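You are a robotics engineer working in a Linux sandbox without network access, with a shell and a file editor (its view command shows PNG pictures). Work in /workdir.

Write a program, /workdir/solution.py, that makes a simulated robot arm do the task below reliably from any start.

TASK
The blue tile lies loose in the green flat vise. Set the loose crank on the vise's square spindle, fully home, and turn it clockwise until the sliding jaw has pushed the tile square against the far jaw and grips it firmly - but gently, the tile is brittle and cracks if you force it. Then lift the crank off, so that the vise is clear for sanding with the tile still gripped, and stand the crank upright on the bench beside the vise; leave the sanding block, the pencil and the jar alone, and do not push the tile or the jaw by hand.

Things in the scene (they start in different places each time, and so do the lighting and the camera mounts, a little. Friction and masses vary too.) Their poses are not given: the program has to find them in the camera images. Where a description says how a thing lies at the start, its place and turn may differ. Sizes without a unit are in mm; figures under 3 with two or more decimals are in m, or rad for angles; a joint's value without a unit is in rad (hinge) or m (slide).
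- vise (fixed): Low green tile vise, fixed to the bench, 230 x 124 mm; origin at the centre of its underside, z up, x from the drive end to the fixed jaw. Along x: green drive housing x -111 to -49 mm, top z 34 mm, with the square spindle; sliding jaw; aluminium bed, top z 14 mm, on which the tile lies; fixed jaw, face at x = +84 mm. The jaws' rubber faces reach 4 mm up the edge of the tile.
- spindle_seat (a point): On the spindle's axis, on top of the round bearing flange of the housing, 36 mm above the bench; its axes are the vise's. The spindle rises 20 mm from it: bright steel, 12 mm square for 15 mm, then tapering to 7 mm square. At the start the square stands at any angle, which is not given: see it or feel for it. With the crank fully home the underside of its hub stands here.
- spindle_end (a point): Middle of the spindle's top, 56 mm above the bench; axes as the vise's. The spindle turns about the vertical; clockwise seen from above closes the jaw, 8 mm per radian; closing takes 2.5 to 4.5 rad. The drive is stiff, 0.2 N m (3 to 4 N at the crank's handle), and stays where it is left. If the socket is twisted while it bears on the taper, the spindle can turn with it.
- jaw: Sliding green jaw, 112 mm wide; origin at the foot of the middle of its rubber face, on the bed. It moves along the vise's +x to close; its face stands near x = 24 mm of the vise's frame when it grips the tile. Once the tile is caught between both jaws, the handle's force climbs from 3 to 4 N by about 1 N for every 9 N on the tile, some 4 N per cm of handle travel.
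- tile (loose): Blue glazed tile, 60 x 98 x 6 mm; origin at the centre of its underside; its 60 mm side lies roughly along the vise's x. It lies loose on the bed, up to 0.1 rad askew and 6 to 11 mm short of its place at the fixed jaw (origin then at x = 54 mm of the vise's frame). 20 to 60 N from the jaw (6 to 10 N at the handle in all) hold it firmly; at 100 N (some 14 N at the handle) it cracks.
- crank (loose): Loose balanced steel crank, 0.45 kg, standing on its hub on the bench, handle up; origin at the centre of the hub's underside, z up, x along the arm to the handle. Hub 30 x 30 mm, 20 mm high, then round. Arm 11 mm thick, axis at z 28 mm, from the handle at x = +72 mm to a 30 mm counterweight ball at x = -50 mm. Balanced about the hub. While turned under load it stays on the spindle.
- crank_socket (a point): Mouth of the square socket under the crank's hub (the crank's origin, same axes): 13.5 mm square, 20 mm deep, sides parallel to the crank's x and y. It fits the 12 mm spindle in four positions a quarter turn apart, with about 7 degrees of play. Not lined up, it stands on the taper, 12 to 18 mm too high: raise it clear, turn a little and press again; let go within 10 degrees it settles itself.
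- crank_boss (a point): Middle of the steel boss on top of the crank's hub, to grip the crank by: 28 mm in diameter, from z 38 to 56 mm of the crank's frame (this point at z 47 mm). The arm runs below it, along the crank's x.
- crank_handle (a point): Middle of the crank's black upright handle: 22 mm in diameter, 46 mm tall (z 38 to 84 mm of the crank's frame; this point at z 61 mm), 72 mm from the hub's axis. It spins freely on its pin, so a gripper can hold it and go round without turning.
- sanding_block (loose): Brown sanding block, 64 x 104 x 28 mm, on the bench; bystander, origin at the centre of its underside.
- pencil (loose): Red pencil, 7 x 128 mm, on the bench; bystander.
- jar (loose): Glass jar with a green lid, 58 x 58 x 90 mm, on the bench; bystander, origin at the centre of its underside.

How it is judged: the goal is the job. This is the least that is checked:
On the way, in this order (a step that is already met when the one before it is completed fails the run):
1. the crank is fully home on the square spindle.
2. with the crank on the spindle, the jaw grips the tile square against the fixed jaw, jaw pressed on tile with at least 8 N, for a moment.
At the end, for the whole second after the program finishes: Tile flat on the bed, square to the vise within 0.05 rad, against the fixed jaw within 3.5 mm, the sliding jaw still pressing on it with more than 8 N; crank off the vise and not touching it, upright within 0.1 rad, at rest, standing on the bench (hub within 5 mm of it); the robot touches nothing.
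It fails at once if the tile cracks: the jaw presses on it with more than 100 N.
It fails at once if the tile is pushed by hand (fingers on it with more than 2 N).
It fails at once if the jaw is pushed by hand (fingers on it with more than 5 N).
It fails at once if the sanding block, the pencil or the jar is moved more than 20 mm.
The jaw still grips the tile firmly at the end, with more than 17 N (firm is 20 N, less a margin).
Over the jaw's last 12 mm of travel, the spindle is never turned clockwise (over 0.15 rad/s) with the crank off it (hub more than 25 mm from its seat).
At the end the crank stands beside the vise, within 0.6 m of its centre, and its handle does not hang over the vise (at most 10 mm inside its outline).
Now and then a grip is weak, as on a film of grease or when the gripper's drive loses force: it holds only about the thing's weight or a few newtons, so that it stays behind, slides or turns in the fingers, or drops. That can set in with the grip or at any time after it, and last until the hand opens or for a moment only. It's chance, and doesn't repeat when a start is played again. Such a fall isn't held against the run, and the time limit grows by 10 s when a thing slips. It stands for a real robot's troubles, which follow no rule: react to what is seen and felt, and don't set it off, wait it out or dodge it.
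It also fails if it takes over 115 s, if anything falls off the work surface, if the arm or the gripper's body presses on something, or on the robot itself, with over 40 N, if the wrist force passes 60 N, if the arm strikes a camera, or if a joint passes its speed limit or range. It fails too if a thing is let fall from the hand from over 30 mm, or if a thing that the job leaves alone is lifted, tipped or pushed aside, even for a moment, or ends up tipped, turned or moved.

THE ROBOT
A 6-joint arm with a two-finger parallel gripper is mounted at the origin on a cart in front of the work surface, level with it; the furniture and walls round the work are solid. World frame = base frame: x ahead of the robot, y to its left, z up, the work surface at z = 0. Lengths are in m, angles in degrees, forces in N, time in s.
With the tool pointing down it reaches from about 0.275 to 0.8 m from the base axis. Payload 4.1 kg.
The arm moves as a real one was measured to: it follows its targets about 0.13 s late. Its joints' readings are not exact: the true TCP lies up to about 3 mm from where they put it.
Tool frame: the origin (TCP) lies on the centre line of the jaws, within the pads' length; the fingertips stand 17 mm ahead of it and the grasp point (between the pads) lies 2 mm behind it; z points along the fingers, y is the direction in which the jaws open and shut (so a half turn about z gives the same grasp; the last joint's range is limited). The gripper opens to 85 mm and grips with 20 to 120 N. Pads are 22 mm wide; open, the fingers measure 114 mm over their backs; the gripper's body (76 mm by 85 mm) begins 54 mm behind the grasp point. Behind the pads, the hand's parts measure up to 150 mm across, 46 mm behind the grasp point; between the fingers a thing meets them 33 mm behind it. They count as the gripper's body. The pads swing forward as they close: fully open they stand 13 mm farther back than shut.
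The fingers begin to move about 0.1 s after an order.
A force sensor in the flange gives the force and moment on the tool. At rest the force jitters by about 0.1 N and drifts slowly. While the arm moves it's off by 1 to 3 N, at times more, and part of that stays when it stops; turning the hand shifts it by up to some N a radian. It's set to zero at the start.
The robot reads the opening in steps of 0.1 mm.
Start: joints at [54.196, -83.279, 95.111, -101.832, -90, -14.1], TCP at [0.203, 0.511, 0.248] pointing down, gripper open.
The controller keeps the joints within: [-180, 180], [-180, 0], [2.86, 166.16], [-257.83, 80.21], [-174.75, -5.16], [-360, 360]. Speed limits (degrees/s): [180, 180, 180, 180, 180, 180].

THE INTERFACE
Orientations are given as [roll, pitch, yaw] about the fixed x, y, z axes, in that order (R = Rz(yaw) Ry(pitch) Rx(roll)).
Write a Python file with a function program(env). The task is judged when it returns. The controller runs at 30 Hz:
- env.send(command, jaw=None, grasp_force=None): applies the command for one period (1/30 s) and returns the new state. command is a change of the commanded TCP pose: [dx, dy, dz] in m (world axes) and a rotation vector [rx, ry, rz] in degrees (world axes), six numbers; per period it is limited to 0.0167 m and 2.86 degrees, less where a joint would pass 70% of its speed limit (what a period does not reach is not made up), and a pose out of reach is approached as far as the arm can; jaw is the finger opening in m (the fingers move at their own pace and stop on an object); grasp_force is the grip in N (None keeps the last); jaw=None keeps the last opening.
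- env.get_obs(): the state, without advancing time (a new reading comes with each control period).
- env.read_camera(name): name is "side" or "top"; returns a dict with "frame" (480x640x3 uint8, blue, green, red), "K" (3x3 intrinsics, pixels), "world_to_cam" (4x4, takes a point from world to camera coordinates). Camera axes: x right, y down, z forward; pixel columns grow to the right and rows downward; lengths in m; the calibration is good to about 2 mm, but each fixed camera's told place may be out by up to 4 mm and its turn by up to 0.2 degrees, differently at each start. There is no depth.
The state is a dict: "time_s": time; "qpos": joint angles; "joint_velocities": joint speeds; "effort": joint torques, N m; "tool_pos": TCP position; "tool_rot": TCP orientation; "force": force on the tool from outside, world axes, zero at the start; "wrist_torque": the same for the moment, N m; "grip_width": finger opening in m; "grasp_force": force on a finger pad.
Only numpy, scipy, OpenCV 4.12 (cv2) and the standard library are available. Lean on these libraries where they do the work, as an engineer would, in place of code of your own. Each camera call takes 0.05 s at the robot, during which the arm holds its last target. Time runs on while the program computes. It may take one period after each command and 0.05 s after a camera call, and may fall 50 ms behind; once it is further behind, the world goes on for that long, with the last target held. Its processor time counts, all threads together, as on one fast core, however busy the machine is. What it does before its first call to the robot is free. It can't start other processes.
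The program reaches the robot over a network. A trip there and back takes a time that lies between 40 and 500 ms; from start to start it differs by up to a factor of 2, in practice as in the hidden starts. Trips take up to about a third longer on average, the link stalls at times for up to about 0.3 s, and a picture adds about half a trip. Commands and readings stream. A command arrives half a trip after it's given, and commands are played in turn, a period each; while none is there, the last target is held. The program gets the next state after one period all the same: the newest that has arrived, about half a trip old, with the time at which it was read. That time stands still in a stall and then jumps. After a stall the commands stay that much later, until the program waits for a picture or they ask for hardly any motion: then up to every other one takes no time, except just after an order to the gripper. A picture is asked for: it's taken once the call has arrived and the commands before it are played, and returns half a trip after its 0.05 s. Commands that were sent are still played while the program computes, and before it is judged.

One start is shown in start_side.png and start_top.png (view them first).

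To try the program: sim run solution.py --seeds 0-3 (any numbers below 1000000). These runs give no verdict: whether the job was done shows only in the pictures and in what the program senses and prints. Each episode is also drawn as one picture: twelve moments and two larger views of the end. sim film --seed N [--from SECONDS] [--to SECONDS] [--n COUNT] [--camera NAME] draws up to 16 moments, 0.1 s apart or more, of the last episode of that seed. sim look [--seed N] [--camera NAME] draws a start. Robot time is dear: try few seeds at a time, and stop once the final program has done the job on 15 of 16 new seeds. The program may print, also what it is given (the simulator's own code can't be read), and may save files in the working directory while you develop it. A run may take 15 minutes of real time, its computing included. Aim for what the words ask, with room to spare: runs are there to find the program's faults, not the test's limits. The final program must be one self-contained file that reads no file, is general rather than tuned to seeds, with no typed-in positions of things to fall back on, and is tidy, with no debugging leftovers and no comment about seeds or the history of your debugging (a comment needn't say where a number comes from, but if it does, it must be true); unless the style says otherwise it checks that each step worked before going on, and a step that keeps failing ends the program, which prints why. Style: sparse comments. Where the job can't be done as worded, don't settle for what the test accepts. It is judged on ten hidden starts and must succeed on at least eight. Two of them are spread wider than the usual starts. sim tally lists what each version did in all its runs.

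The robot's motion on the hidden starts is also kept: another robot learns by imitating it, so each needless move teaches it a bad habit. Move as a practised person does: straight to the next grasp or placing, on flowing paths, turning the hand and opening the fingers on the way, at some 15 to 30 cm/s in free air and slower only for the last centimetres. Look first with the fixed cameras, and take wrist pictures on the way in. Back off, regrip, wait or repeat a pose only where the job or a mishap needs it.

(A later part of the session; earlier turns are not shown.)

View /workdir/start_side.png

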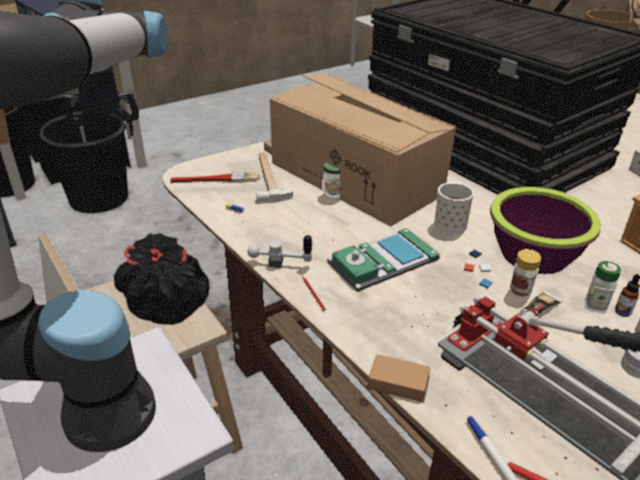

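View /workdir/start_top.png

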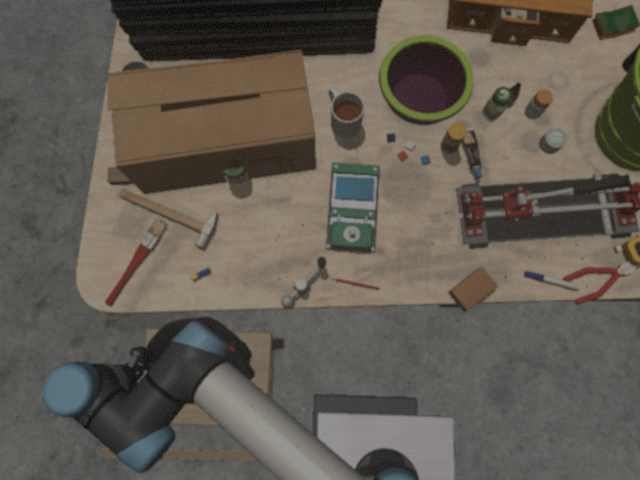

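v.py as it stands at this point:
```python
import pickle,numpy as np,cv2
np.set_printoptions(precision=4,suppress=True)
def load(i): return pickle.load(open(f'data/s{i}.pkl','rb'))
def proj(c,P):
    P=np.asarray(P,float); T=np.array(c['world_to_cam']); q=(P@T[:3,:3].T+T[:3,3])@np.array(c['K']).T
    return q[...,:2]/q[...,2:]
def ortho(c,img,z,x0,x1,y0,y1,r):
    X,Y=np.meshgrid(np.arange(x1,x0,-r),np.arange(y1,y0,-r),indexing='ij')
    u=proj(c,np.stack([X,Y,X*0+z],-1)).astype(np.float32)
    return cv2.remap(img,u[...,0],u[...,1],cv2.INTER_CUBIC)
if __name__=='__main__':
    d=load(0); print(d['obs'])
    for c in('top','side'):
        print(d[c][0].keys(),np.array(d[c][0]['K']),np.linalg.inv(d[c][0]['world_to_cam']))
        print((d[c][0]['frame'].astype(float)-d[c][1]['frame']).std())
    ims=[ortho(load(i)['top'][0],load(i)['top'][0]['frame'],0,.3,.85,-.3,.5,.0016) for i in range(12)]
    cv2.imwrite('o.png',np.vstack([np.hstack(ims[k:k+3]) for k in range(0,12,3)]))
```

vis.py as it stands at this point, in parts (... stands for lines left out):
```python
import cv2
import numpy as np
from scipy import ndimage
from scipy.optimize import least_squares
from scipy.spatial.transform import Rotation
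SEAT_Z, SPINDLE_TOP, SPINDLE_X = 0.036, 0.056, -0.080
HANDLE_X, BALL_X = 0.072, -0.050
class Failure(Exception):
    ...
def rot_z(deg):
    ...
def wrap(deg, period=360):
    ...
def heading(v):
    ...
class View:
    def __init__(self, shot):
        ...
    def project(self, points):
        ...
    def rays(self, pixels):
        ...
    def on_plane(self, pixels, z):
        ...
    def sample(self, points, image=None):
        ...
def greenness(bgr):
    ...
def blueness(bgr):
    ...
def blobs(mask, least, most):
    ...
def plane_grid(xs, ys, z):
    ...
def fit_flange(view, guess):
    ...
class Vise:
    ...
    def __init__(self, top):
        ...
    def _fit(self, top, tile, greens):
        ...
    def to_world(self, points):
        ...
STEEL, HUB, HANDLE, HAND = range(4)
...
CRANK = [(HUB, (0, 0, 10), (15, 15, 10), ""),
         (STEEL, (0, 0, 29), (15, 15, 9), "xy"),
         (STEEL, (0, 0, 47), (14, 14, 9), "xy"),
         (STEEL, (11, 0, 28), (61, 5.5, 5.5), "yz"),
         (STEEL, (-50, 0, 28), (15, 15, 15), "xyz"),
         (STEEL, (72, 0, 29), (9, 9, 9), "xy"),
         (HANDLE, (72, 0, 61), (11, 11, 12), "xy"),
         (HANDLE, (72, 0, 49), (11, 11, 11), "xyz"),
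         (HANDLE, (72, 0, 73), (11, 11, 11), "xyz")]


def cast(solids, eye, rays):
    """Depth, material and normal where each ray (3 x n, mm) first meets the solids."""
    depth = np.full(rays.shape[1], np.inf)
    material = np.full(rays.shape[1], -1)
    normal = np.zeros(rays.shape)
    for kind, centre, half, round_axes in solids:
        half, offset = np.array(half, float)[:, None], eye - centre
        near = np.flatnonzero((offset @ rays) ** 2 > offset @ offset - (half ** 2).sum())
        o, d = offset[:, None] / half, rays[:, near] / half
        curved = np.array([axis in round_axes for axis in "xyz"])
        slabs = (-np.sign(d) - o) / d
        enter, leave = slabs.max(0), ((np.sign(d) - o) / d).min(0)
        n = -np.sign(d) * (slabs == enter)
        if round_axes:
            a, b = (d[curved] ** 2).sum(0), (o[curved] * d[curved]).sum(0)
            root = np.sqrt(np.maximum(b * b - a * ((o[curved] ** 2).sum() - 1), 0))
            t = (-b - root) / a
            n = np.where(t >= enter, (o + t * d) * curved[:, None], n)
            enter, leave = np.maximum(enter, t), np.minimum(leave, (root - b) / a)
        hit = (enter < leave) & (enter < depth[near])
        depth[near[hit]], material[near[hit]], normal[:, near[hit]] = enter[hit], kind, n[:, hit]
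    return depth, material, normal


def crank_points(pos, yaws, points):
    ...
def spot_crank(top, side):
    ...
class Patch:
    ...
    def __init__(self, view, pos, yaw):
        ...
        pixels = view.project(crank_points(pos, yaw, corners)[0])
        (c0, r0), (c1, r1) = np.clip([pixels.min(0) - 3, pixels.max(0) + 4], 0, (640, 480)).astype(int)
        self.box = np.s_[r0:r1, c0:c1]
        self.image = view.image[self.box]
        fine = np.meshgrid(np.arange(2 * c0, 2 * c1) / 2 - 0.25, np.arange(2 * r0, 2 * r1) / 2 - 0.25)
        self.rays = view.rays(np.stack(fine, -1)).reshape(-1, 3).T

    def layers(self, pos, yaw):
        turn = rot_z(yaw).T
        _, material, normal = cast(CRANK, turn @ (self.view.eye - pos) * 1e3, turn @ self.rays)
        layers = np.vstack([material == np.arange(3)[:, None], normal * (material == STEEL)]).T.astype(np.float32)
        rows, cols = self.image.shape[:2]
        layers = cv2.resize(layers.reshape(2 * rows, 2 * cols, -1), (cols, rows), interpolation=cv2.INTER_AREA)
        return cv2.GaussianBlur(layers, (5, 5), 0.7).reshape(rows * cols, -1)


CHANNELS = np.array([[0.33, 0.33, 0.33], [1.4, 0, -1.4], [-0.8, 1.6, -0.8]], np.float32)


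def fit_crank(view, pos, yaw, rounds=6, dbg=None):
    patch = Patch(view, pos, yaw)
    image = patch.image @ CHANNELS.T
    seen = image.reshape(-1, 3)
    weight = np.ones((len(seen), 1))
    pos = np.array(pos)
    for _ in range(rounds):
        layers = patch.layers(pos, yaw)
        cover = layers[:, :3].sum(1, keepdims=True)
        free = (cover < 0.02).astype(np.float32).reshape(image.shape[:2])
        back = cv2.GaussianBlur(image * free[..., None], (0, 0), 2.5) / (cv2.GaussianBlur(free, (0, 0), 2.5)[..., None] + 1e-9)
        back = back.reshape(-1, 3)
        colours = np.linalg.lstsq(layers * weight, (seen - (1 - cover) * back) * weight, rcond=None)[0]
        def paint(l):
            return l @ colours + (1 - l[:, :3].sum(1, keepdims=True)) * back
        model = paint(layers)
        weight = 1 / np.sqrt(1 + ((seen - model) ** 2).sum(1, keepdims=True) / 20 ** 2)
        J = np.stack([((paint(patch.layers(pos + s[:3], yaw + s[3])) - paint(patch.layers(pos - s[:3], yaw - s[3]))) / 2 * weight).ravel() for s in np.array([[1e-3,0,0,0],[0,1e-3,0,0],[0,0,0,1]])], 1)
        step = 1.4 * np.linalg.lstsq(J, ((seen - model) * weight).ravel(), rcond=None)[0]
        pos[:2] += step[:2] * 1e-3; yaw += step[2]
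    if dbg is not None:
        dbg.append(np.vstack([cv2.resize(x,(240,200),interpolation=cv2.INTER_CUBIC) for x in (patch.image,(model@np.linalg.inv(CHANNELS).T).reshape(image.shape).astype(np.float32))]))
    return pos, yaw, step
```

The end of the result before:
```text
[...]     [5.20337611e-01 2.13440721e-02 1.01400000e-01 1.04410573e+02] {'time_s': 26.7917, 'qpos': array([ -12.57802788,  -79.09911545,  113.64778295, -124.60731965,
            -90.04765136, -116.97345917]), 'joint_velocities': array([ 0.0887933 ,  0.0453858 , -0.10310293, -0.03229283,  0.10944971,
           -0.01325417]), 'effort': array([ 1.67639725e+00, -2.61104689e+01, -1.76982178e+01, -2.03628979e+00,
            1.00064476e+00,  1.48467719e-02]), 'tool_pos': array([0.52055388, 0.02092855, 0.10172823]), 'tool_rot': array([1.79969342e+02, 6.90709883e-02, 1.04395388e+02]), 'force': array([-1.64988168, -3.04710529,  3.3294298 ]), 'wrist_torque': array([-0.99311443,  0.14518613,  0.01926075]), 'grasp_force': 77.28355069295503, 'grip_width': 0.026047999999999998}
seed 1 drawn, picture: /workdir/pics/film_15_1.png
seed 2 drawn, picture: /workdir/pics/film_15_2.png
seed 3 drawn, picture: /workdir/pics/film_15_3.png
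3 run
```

```bash
cd /workdir; mv data/e1_0.15583.pkl data/e1_1.pkl; mv data/e1_0.16648.pkl data/e1_2.pkl; mv data/e1_0.16173.pkl data/e1_3.pkl; python3 -c "import matplotlib" ; cat > t3.py <<'E'
from vis import *
import pickle
rows=[];rt=[]
for i in (1,2,3):
    L,P=pickle.load(open(f'data/e1_{i}.pkl','rb'))
    for ci,R in((2,rows),(3,rt)):
      r=[]
      for k in(1,3,5,6,7,9):
        v=View(P[k][ci]);u=v.project(P[k][1]['tool_pos']-[0,0,.0]).astype(int)
        r.append(cv2.resize(v.image[u[1]-53:u[1]+53,u[0]-53:u[0]+53],None,fx=3,fy=3,interpolation=cv2.INTER_CUBIC))
      R.append(np.hstack(r))
cv2.imwrite('o.png',np.vstack(rows+rt[:2]).clip(0,255).astype(np.uint8))
E
python3 t3.py
```

View /workdir/o.png

```text
Traceback (most recent call last):
  File "<string>", line 1, in <module>
    import matplotlib
ModuleNotFoundError: No module named 'matplotlib'
```

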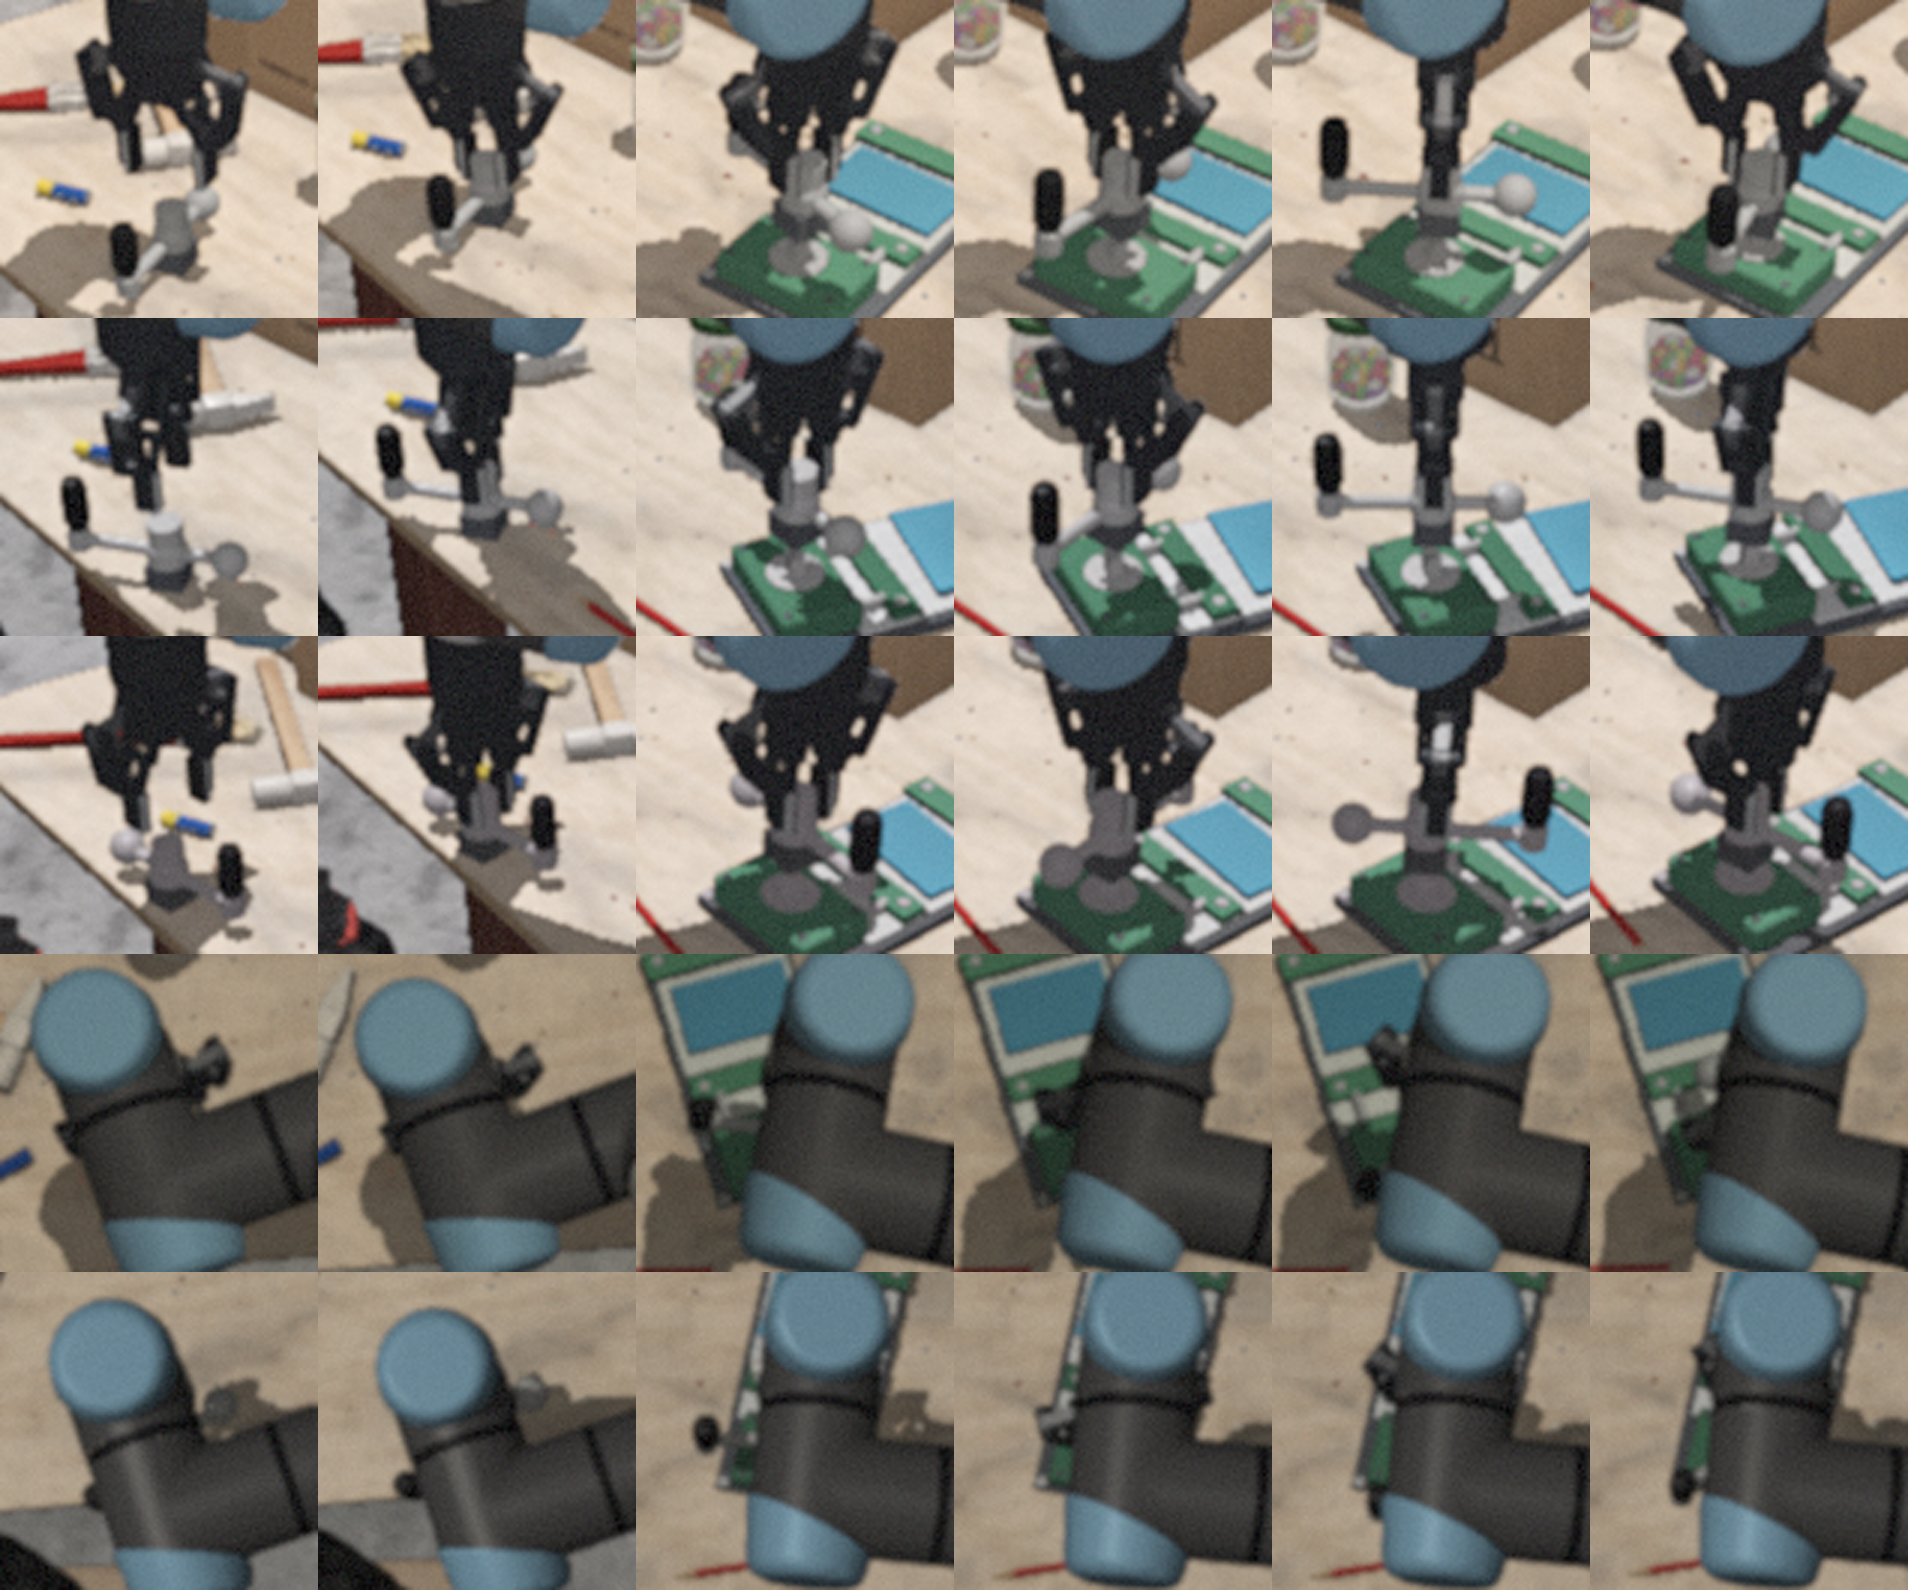

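```bash
cd /workdir; cat > plot.py <<'E'
import numpy as np,cv2,pickle,sys
def panel(t,Y,name,W=1800,H=210):
    im=np.full((H,W,3),255,np.uint8);Y=np.asarray(Y).reshape(len(t),-1);lo,hi=Y.min(),Y.max();hi+=1e-6
    X=lambda t:70+(t-t0)/(t1-t0)*(W-80);t0,t1=t[0],t[-1];V=lambda y:H-12-(y-lo)/(hi-lo)*(H-24)
    st=10**np.floor(np.log10((hi-lo)/2));st*=[k for k in(1,2,5)if (hi-lo)/st/k<9][0]
    for y in np.arange(np.ceil(lo/st),hi/st)*st:
        cv2.line(im,(70,int(V(y))),(W,int(V(y))),(215,)*3);cv2.putText(im,'%g'%round(y,4),(2,int(V(y))+4),0,.42,(0,0,0))
    for x in range(int(t0)+1,int(t1)+1):
        cv2.line(im,(int(X(x)),0),(int(X(x)),H),(225,)*3);cv2.putText(im,str(x),(int(X(x)),H-2),0,.4,(0,0,0))
    for k in range(Y.shape[1]): cv2.polylines(im,[np.c_[X(t),V(Y[:,k])].astype(np.int32)],False,[(0,0,220),(0,150,0),(220,0,0),(0,0,0)][k],1,cv2.LINE_AA)
    cv2.putText(im,name,(80,14),0,.55,(0,0,0));cv2.line(im,(0,0),(W,0),0);return im
def arrays(L):
    g=lambda k:np.array([l[2][k] for l in L]);return g('time_s'),np.array([l[1] for l in L]),g('tool_pos'),np.degrees(np.unwrap(np.radians(g('tool_rot')[:,2]))),g('force'),g('wrist_torque'),g('grip_width'),g('grasp_force')
if __name__=='__main__':
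    L=pickle.load(open(sys.argv[1],'rb'))[0]
    A=arrays(L)
    if len(sys.argv)>3: m=(A[0]>float(sys.argv[2]))&(A[0]<float(sys.argv[3]));A=[a[m] for a in A]
    t,c,p,y,F,T,w,gf=A
    cv2.imwrite(sys.argv[4] if len(sys.argv)>4 else 'o.png',np.vstack([panel(t,np.c_[p[:,2],c[:,2]]*1e3,'z'),panel(t,np.c_[p[:,:2]-p[0,:2],c[:,:2]-p[0,:2]]*1e3,'xy'),panel(t,np.c_[y,c[:,3]],'yaw',H=140),panel(t,F,'F',H=300),panel(t,T[:,:2],'Txy'),panel(t,T[:,2],'Tz'),panel(t,np.c_[w*1e3,gf],'grip',H=120)]))
E
python3 plot.py data/e1_3.pkl; python3 plot.py data/e1_1.pkl 0 40 o2.png
```

View /workdir/o.png

View /workdir/o2.png

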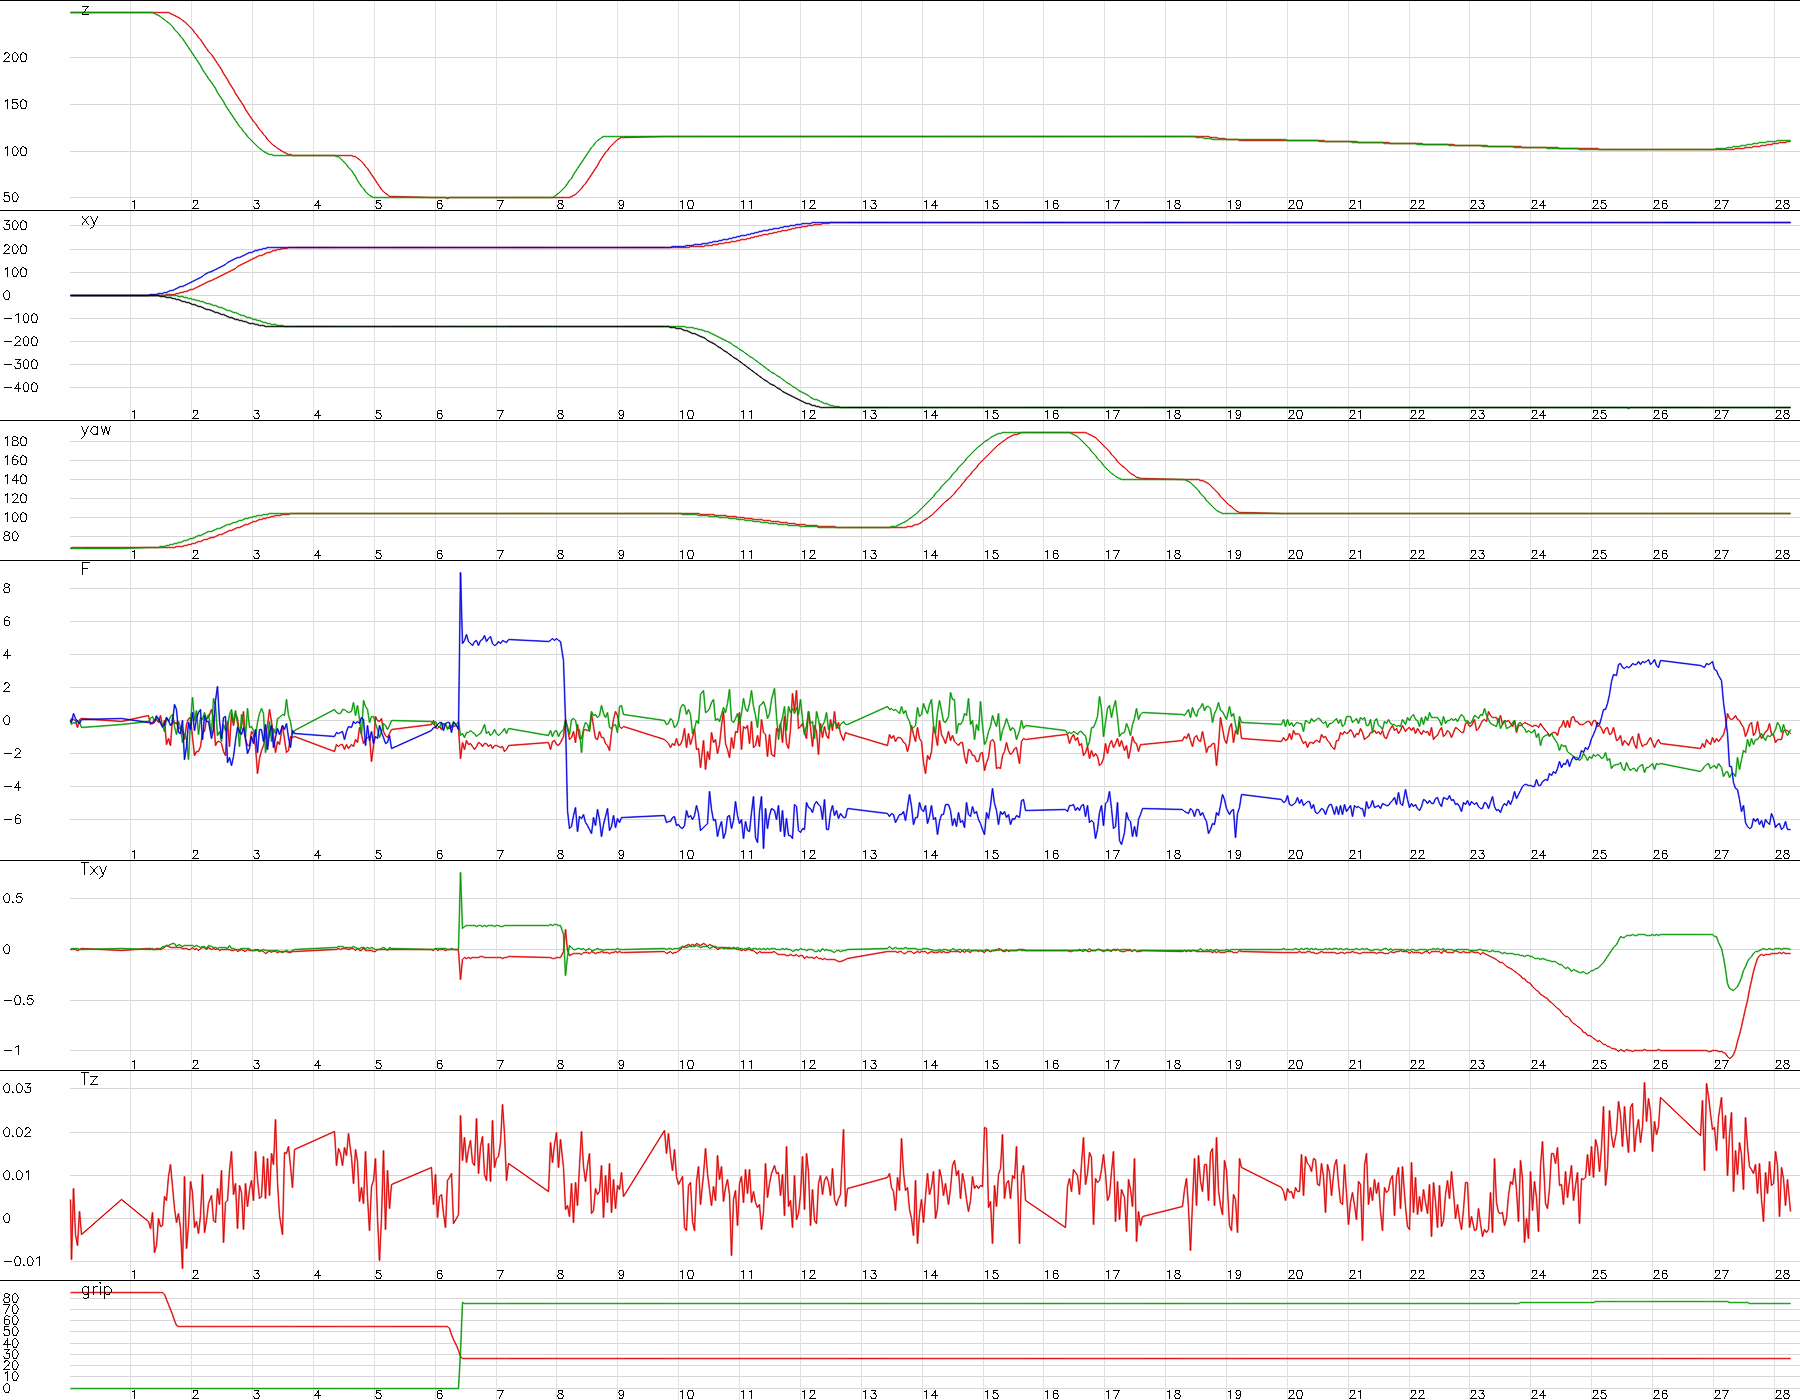

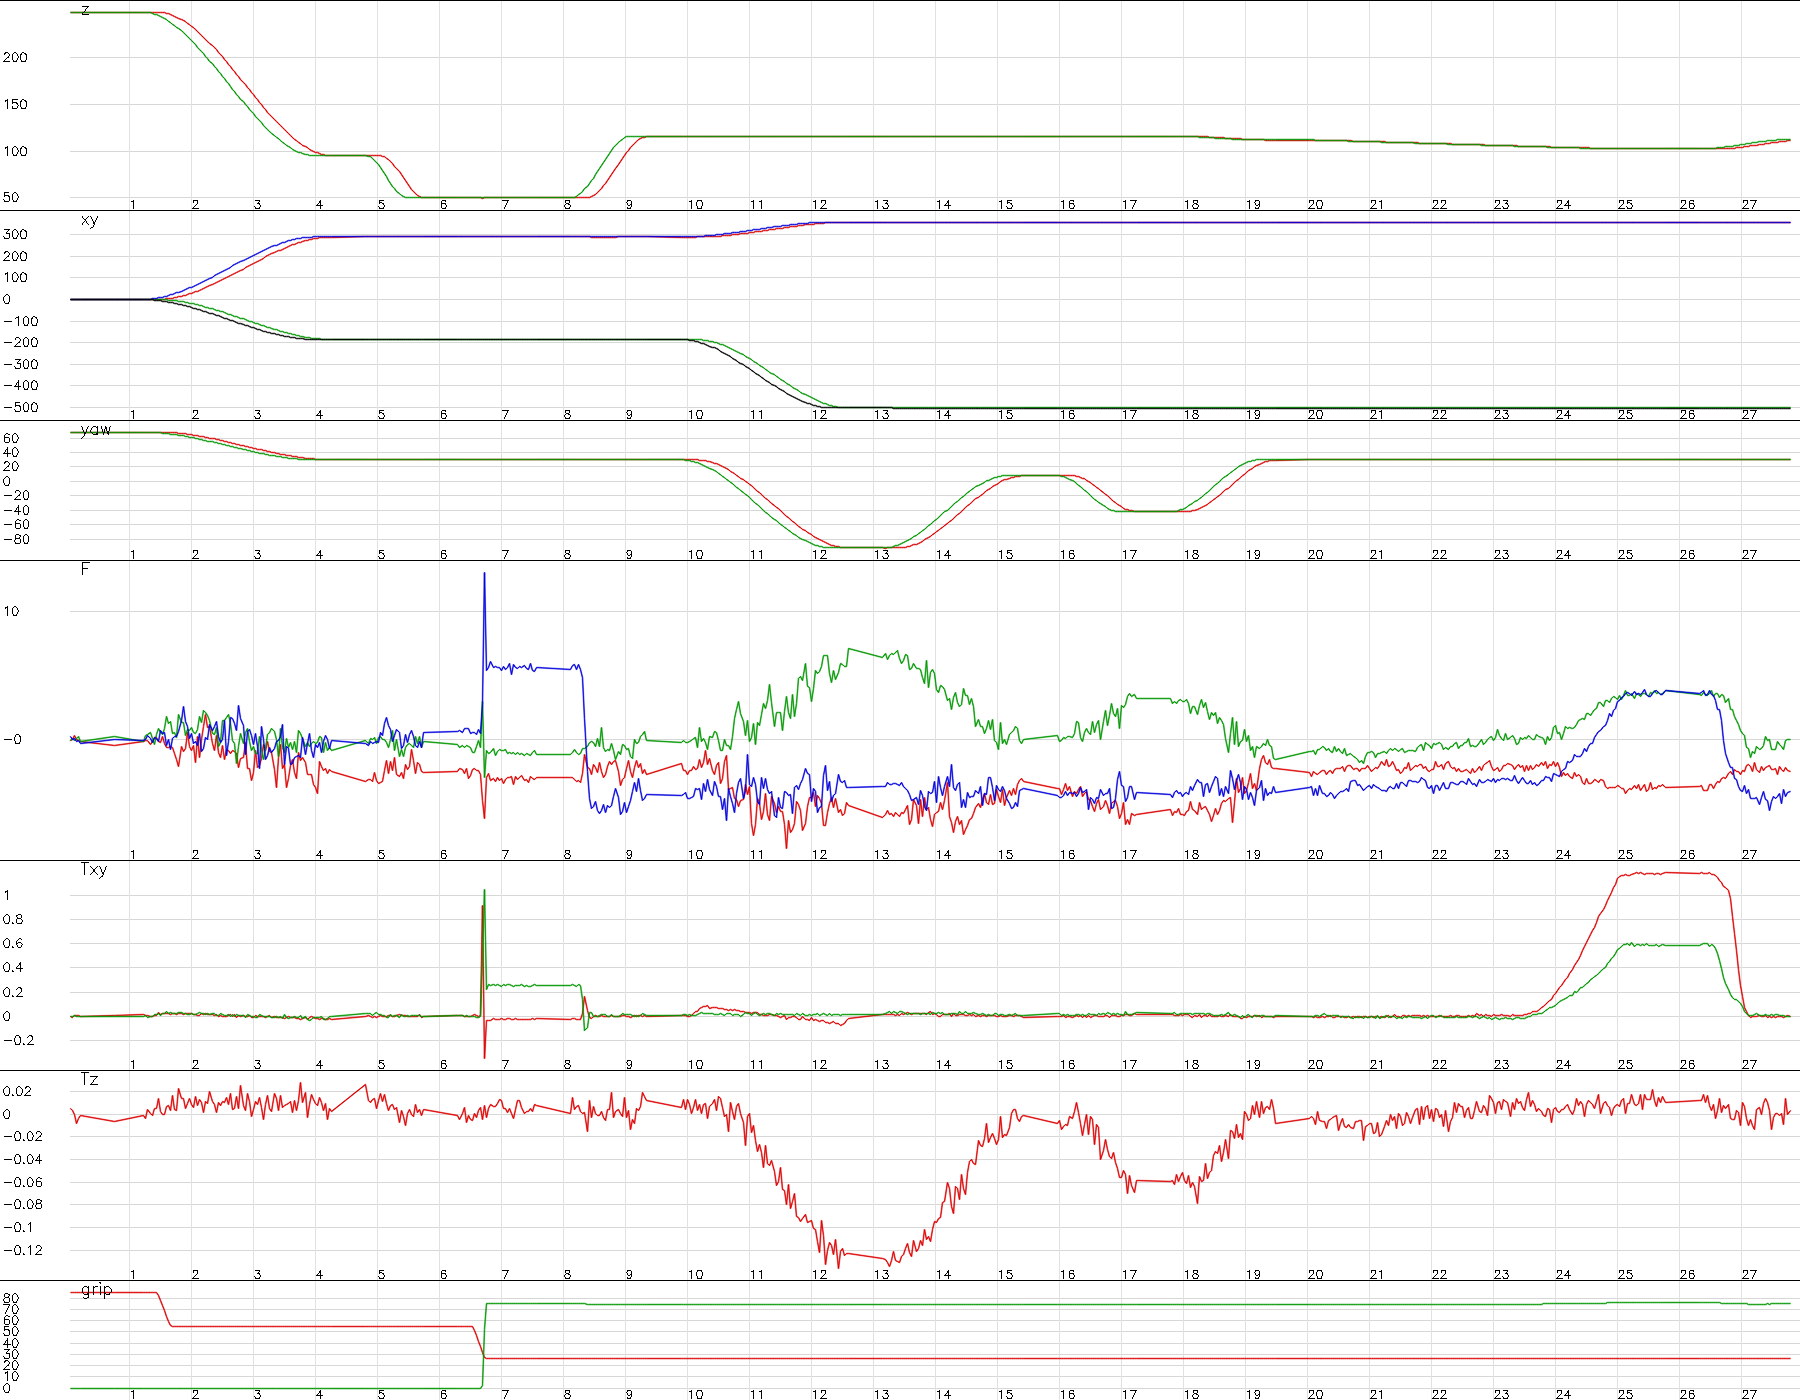

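```bash
cd /workdir; cat > sq.py <<'E'
from vis import *

class SpindlePatch:
    """The few pixels that show the spindle, to compare with a rendered square and its shadow."""
    HALF, FINE = 13, 6

    def __init__(self, view, seat):
        self.view, self.seat = view, seat
        self.corner = np.round(view.project(seat)).astype(int) - self.HALF
        size = 2 * self.HALF
        cols, rows = np.meshgrid(*(self.corner[:, None] + np.arange(size)))
        self.inside = np.linalg.norm(view.on_plane(np.dstack([cols, rows]), SEAT_Z) - seat, axis=2) < 0.017
        self.seen = view.image[rows, cols].mean(2)[self.inside]

    def polygon(self, points):
        size = 2 * self.HALF
        pixels = (self.view.project(self.seat + points) - self.corner + 0.5) * self.FINE - 0.5
        canvas = np.zeros((size * self.FINE,) * 2, np.uint8)
        cv2.fillConvexPoly(canvas, cv2.convexHull(np.round(pixels * 16).astype(np.int32)), 255, shift=4)
        small = cv2.resize(canvas, (size, size), interpolation=cv2.INTER_AREA) / np.float32(255)
        return cv2.GaussianBlur(small, (5, 5), BL)[self.inside]

    def misfit(self, angle, light, shift):
        square = np.array([[1, -1, 0], [1, 1, 0], [-1, 1, 0], [-1, -1, 0]]) @ rot_z(angle).T
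        rings = np.array([square * half + [*shift, z] for half, z in ((5.8, 0), (5.8, 15), (3.3, 20))]) * 1e-3
        gaze = self.view.eye - self.seat
        faces = [(rings[2], np.array([0, 0, 1.0]))]
        for k in range(4):
            out = (square[k] + square[k - 1]) / 2
            faces += [(rings[:2, [k - 1, k]], out), (rings[1:, [k - 1, k]], 0.894 * out + [0, 0, 0.447])]
        faces = [(self.polygon(p.reshape(-1, 3)), n) for p, n in faces if n @ gaze > 0]
        masks, normals = map(np.array, zip(*faces))
        points = rings.reshape(-1, 3)
        cover = self.polygon(points)
        masks *= cover / (masks.sum(0) + 1e-6)
        sun = np.array([*light, 1])
        shadow = self.polygon(points - points[:, 2:] * sun) * (1 - cover)
        shading = np.column_stack([normals, np.maximum(normals @ sun, 0)])
        basis = np.column_stack([np.ones_like(cover), cover, shadow, masks.T @ shading])
        return np.mean((basis @ np.linalg.lstsq(basis, self.seen, rcond=None)[0] - self.seen) ** 2)
BL=.75
if __name__=='__main__':
    from v import load
    from scipy.optimize import minimize
    np.set_printoptions(precision=1,suppress=True,linewidth=200)
    for i in range(12):
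        d=load(i);top=View(d['top'][0]);side=View(d['side'][0]);v=Vise(top);s=fit_flange(side,v.seat)
        P=[SpindlePatch(top,v.seat),SpindlePatch(side,s)]
        Ls=[(a,b) for a in np.arange(-1.2,1.3,.3) for b in np.arange(-1.2,1.3,.3)]
        L=min(Ls,key=lambda l:sum(np.log(p.misfit(a,l,(0,0))) for p in P for a in(0,45)))
        A=np.arange(0,90,5);out=[]
        for p in P:
            R=[minimize(lambda x:p.misfit(a,L+x[:2]*.2,x[2:]),np.zeros(4),method='Nelder-Mead',options=dict(initial_simplex=np.r_[np.zeros((1,4)),np.eye(4)*.6],maxfev=60)) for a in A]
            c=np.array([r.fun for r in R]);out.append(c);print(i,A[c.argmin()],R[c.argmin()].x,c.round().astype(int))
        print('   joint',A[np.log(out).sum(0).argmin()],np.array(L))
E
time OMP_NUM_THREADS=1 python3 sq.py
```

```text
0 5 [ 0.5  0.8 -1.3 -0.6] [15 13 14 14 14 15 15 16 18 17 19 21 22 23 21 20 19 17]
0 55 [-0.1 -0.3  0.6  0.2] [78 79 83 83 73 58 44 36 30 30 31 28 30 32 37 46 56 67]
   joint 45 [0.  0.3]
1 75 [-0.4  0.7  0.6  0.4] [10 11 13 13 15 14 19 16 16 17 16 16 14 12 10  9  9  9]
1 20 [-0.1  1.1  2.7  2. ] [46 35 31 27 25 37 33 38 35 56 30 26 27 31 35 43 48 48]
   joint 70 [ 0.3 -0.3]
2 80 [ 0.5 -0.4  0.6 -0.2] [20 23 23 24 22 23 23 21 23 23 23 22 22 21 19 17 16 17]
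2 75 [ 0.6 -0.4  0.8 -0.1] [102 129 122 116 111 106 105  96  96  98  96  81  73  63  54  51  84  88]
   joint 75 [0.  0.6]
3 55 [ 0.1  0.2 -0.2  0. ] [15 16 17 17 17 15 14 12 11 10  9  9 10 10 11 12 13 14]
3 40 [ 0.1  0.9 -0.2 -1.4] [129 112  88  64  43  30  22  16  15  15  15  20  28  42  53  86  90  98]
   joint 50 [-0.6 -0.9]
4 10 [ 0.8 -2.  -1.8  1.6] [19 16 12 13 12 14 16 19 22 26 25 27 32 23 24 21 20 20]
4 30 [-0.1  1.4 -0.7 -1.2] [43 42 36 31 24 17 14 16 24 40 34 28 25 22 26 39 41 43]
   joint 30 [0.3 0. ]
5 5 [ 0.8  0.2  0.3 -1. ] [10 10 10 11 12 13 15 17 18 19 21 20 20 19 17 14 13 11]
5 75 [-0.4 -1.6  0.   0.1] [52 56 63 58 44 39 39 35 43 47 48 52 45 37 32 29 41 50]
   joint 75 [-0.3 -0.3]
6 5 [-0.4  0.3  1.   0. ] [12 12 12 14 13 13 13 13 13 15 14 13 15 15 15 14 14 12]
6 55 [ 0.1  0.3 -0.2  0.6] [128  92  65  49  41  30  25  21  20  17  17  17  18  25  32  30  42  58]
   joint 55 [0.3 0. ]
7 25 [-0.   0.1 -1.   0.1] [14 13 12 11 10  9  9 10 10 10 10 11 10 13 13 13 15 14]
7 35 [ 0.5  0.6  0.1 -0.4] [91 94 84 75 61 46 34 29 32 41 56 74 36 40 63 71 81 88]
   joint 35 [0.3 0. ]
8 30 [ 0.2 -0.2  1.1  0.8] [18 16 14 12 10 10  9 10 12 13 16 18 19 24 25 25 22 19]
8 30 [-0.6 -0.6  0.4  0.8] [32 34 32 28 24 17 14 14 17 20 52 33 26 27 25 24 28 30]
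   joint 30 [0.  0.3]
9 20 [-0.5  0.3 -0.6 -0.2] [16 13 12 11 10 10 12 13 16 20 21 23 25 25 24 22 20 18]
9 45 [ 0.3  0.4 -0.4  0.3] [72 79 80 76 66 56 39 30 23 22 24 34 30 31 35 41 52 62]
   joint 40 [0.3 0. ]
10 60 [ 0.7  0.7 -0.   0.5] [14 15 16 16 17 16 16 14 13 11 10  9  9  9  9 11 11 13]
10 50 [ 1.  -0.7  0.   0. ] [38 35 31 28 23 19 16 15 14 12  7  8  9 12 13 15 21 38]
   joint 55 [-0.3 -0.3]
11 20 [ 0.4 -0.3  0.4 -0.5] [17 15 12 10 10 10 12 15 15 17 20 23 23 29 25 29 25 22]
11 45 [ 0.2  1.1 -0.9 -0.8] [64 66 61 55 48 39 33 29 18 17 26 40 44 52 55 57 61 62]
   joint 40 [1.2 0.9]

real	0m12.625s
user	0m12.327s
sys	0m0.137s
```

```bash
cd /workdir; python3 - <<'E'
s=open('vis.py').read()
s=s[:s.index('CHANNELS =')]+'''CHANNELS = np.array([[0.33, 0.33, 0.33], [1.4, 0, -1.4], [-0.8, 1.6, -0.8]], np.float32)
NUDGES = np.array([[1e-3, 0, 0, 0], [0, 1e-3, 0, 0], [0, 0, 0, 1]])


def fit_crank(view, pos, yaw, rounds=5, empty=None, dbg=None):
    """Refines x, y and yaw by render-and-compare; also gives the share of the contrast that is explained.

    For a crank in the hand, `empty` is the same view without it."""
    patch = Patch(view, pos, yaw)
    seen = patch.image.reshape(-1, 3) @ CHANNELS.T
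    behind = np.ones_like(patch.image) if empty is None else empty.image[patch.box] + 1
    usable = np.ones((len(seen), 1), bool) if empty is None else ~patch.hand(pos, yaw)
    pose, weight = np.array([*pos, yaw]), 1.0 * usable

    def paint(layers):
        return layers @ colours + (1 - layers[:, :3].sum(1, keepdims=True)) * back

    for _ in range(rounds):
        layers = patch.layers(pose)
        cover = layers[:, :3].sum(1, keepdims=True)
        free = np.float32((cover < 0.02) & usable).reshape(*behind.shape[:2], 1) + 1e-4
        light = cv2.GaussianBlur(patch.image * free, (0, 0), 2.5) / cv2.GaussianBlur(behind * free, (0, 0), 2.5)
        back = (behind * light).reshape(-1, 3) @ CHANNELS.T
        colours = np.linalg.lstsq(layers * weight, (seen - (1 - cover) * back) * weight, rcond=None)[0]
        error = seen - paint(layers)
        weight = usable / np.sqrt(1 + (error ** 2).sum(1, keepdims=True) / 20 ** 2)
        slopes = [(paint(patch.layers(pose + n)) - paint(patch.layers(pose - n))) / 2 * weight for n in NUDGES]
        step = 1.4 * np.linalg.lstsq(np.reshape(slopes, (3, -1)).T, (error * weight).ravel(), rcond=None)[0]
        pose += np.clip(step, -3, 3) @ NUDGES
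        if np.abs(step).max() < 0.15:
            break
    if dbg is not None:
        dbg.append(np.vstack([cv2.resize(x,(320,240),interpolation=cv2.INTER_CUBIC) for x in (patch.image,((seen-error)*usable@np.linalg.inv(CHANNELS).T).reshape(behind.shape).astype(np.float32))]))
    on = cover * usable
    explained = 1 - np.abs(error * on).sum() / (np.abs((seen - back) * on).sum() + 1e-6)
    return pose[:3], pose[3], explained


def finger_offset(side, pos, yaw):
    """Where the near finger's black back stands along the crank's x, seen square on."""
    near = np.sign((side.eye - pos) @ rot_z(yaw)[:, 1])
    xs = np.arange(-0.024, 0.0241, 0.00025)
    strip = plane_grid(xs, np.arange(0.040, 0.061, 0.002), near * 0.026)[..., [0, 2, 1]]
    profile = np.log(side.sample(pos + strip @ rot_z(yaw).T).mean((1, 2)) + 5)
    return xs,profile
'''
s=s.replace('''    def layers(self, pos, yaw):
        turn = rot_z(yaw).T
        _, material, normal = cast(CRANK, turn @ (self.view.eye - pos) * 1e3, turn @ self.rays)
''','''    def cast(self, solids, pos, yaw):
        turn = rot_z(yaw).T
        return cast(solids, turn @ (self.view.eye - pos) * 1e3, turn @ self.rays)

    def hand(self, pos, yaw):
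        material = self.cast(FINGERS, pos, yaw)[0].reshape(2 * len(self.image), -1)
        return (material[::2, ::2] == HAND).reshape(-1, 1)

    def layers(self, pose):
        material, normal = self.cast(CRANK, pose[:3], pose[3])
''').replace('return depth, material, normal','return material, normal').replace('Depth, material','Material').replace('''

def cast(solids''','''FINGERS = [(HAND, (0, 0, 58), (19, 28, 28), ""), (HAND, (0, 0, 130), (32, 70, 55), "")]


def cast(solids''')
open('vis.py','w').write(s)
E
cat > t4.py <<'E'
from vis import *
import pickle,time
from plot import panel
np.set_printoptions(precision=1,suppress=True,linewidth=200)
ims=[];pr=[]
for i,flip in ((1,180),(2,0),(3,180)):
    L,P=pickle.load(open(f'data/e1_{i}.pkl','rb'));e=View(P[0][2]);v=Vise(View(P[0][3]));s=fit_flange(e,v.seat)
    for k in (5,6,7,8):
        o=P[k][1];p=o['tool_pos']-[0,0,.0503];y=o['tool_rot'][2]+flip;t=time.time()
        q,yy,ex=fit_crank(View(P[k][2]),p+(s-v.seat)/2,y,10,e,ims)
        print(i,k,round(y),'cam-tcp',(q-p)*1e3,'hub-spindle',(q-s)*1e3,round(yy-y,1),round(ex,2),round(time.time()-t,2))
        if k==7: xs,f=finger_offset(View(P[k][2]),q,y);pr.append(f)
    print('  absent',fit_crank(View(P[1][2]),p,y,10,e)[2], 'F',np.array([-P[9][1]['wrist_torque'][1],P[9][1]['wrist_torque'][0]])/.22)
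cv2.imwrite('o.png',np.vstack([np.hstack(ims[k:k+6]) for k in (0,6)]+[panel(xs*1e3,np.array(pr).T,'',W=1920,H=300)]).clip(0,255).astype(np.uint8))
E
OMP_NUM_THREADS=1 python3 t4.py
```

View /workdir/o.png

```text
1 5 88 cam-tcp [ 1.4 -6.7  0. ] hub-spindle [-0.6 -2.5 29.3] -0.2 0.9 0.27
1 6 188 cam-tcp [ 0.9 -6.   0. ] hub-spindle [-1.2 -1.9 29.3] 0.6 0.83 0.16
1 7 138 cam-tcp [ 1.8 -6.2  0. ] hub-spindle [-0.2 -2.1 29.3] 0.2 0.83 0.11
1 8 210 cam-tcp [-0.5 -6.6  0. ] hub-spindle [-2.6 -2.4 25.3] 0.6 0.83 0.19
  absent -5.142065603640684 F [-2.7  5.4]
2 5 92 cam-tcp [4.1 5.3 0. ] hub-spindle [ 4.1  1.9 29.3] -1.6 0.82 0.25
2 6 -168 cam-tcp [1.3 4.7 0. ] hub-spindle [ 1.2  1.2 29.3] 1.0 0.82 0.19
2 7 142 cam-tcp [3.2 6.2 0. ] hub-spindle [ 3.1  2.8 29.3] 1.4 0.82 0.22
2 8 129 cam-tcp [2.2 5.3 0. ] hub-spindle [ 2.2  1.8 25.3] 0.3 0.84 0.17
  absent -0.6916594626627064 F [-4.  -0.3]
3 5 270 cam-tcp [1.7 0.5 0. ] hub-spindle [ 1.5  0.2 29.3] -1.8 0.82 0.16
3 6 10 cam-tcp [-6.4 -5.8  0. ] hub-spindle [-6.6 -6.2 29.3] 2.1 0.89 0.35
3 7 320 cam-tcp [-4.1 -0.9  0. ] hub-spindle [-4.3 -1.3 29.3] -0.3 0.87 0.14
3 8 284 cam-tcp [0.4 0.8 0. ] hub-spindle [ 0.2  0.4 25.3] -2.0 0.84 0.2
  absent -4.450671148693485 F [-0.7 -4.5]
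```

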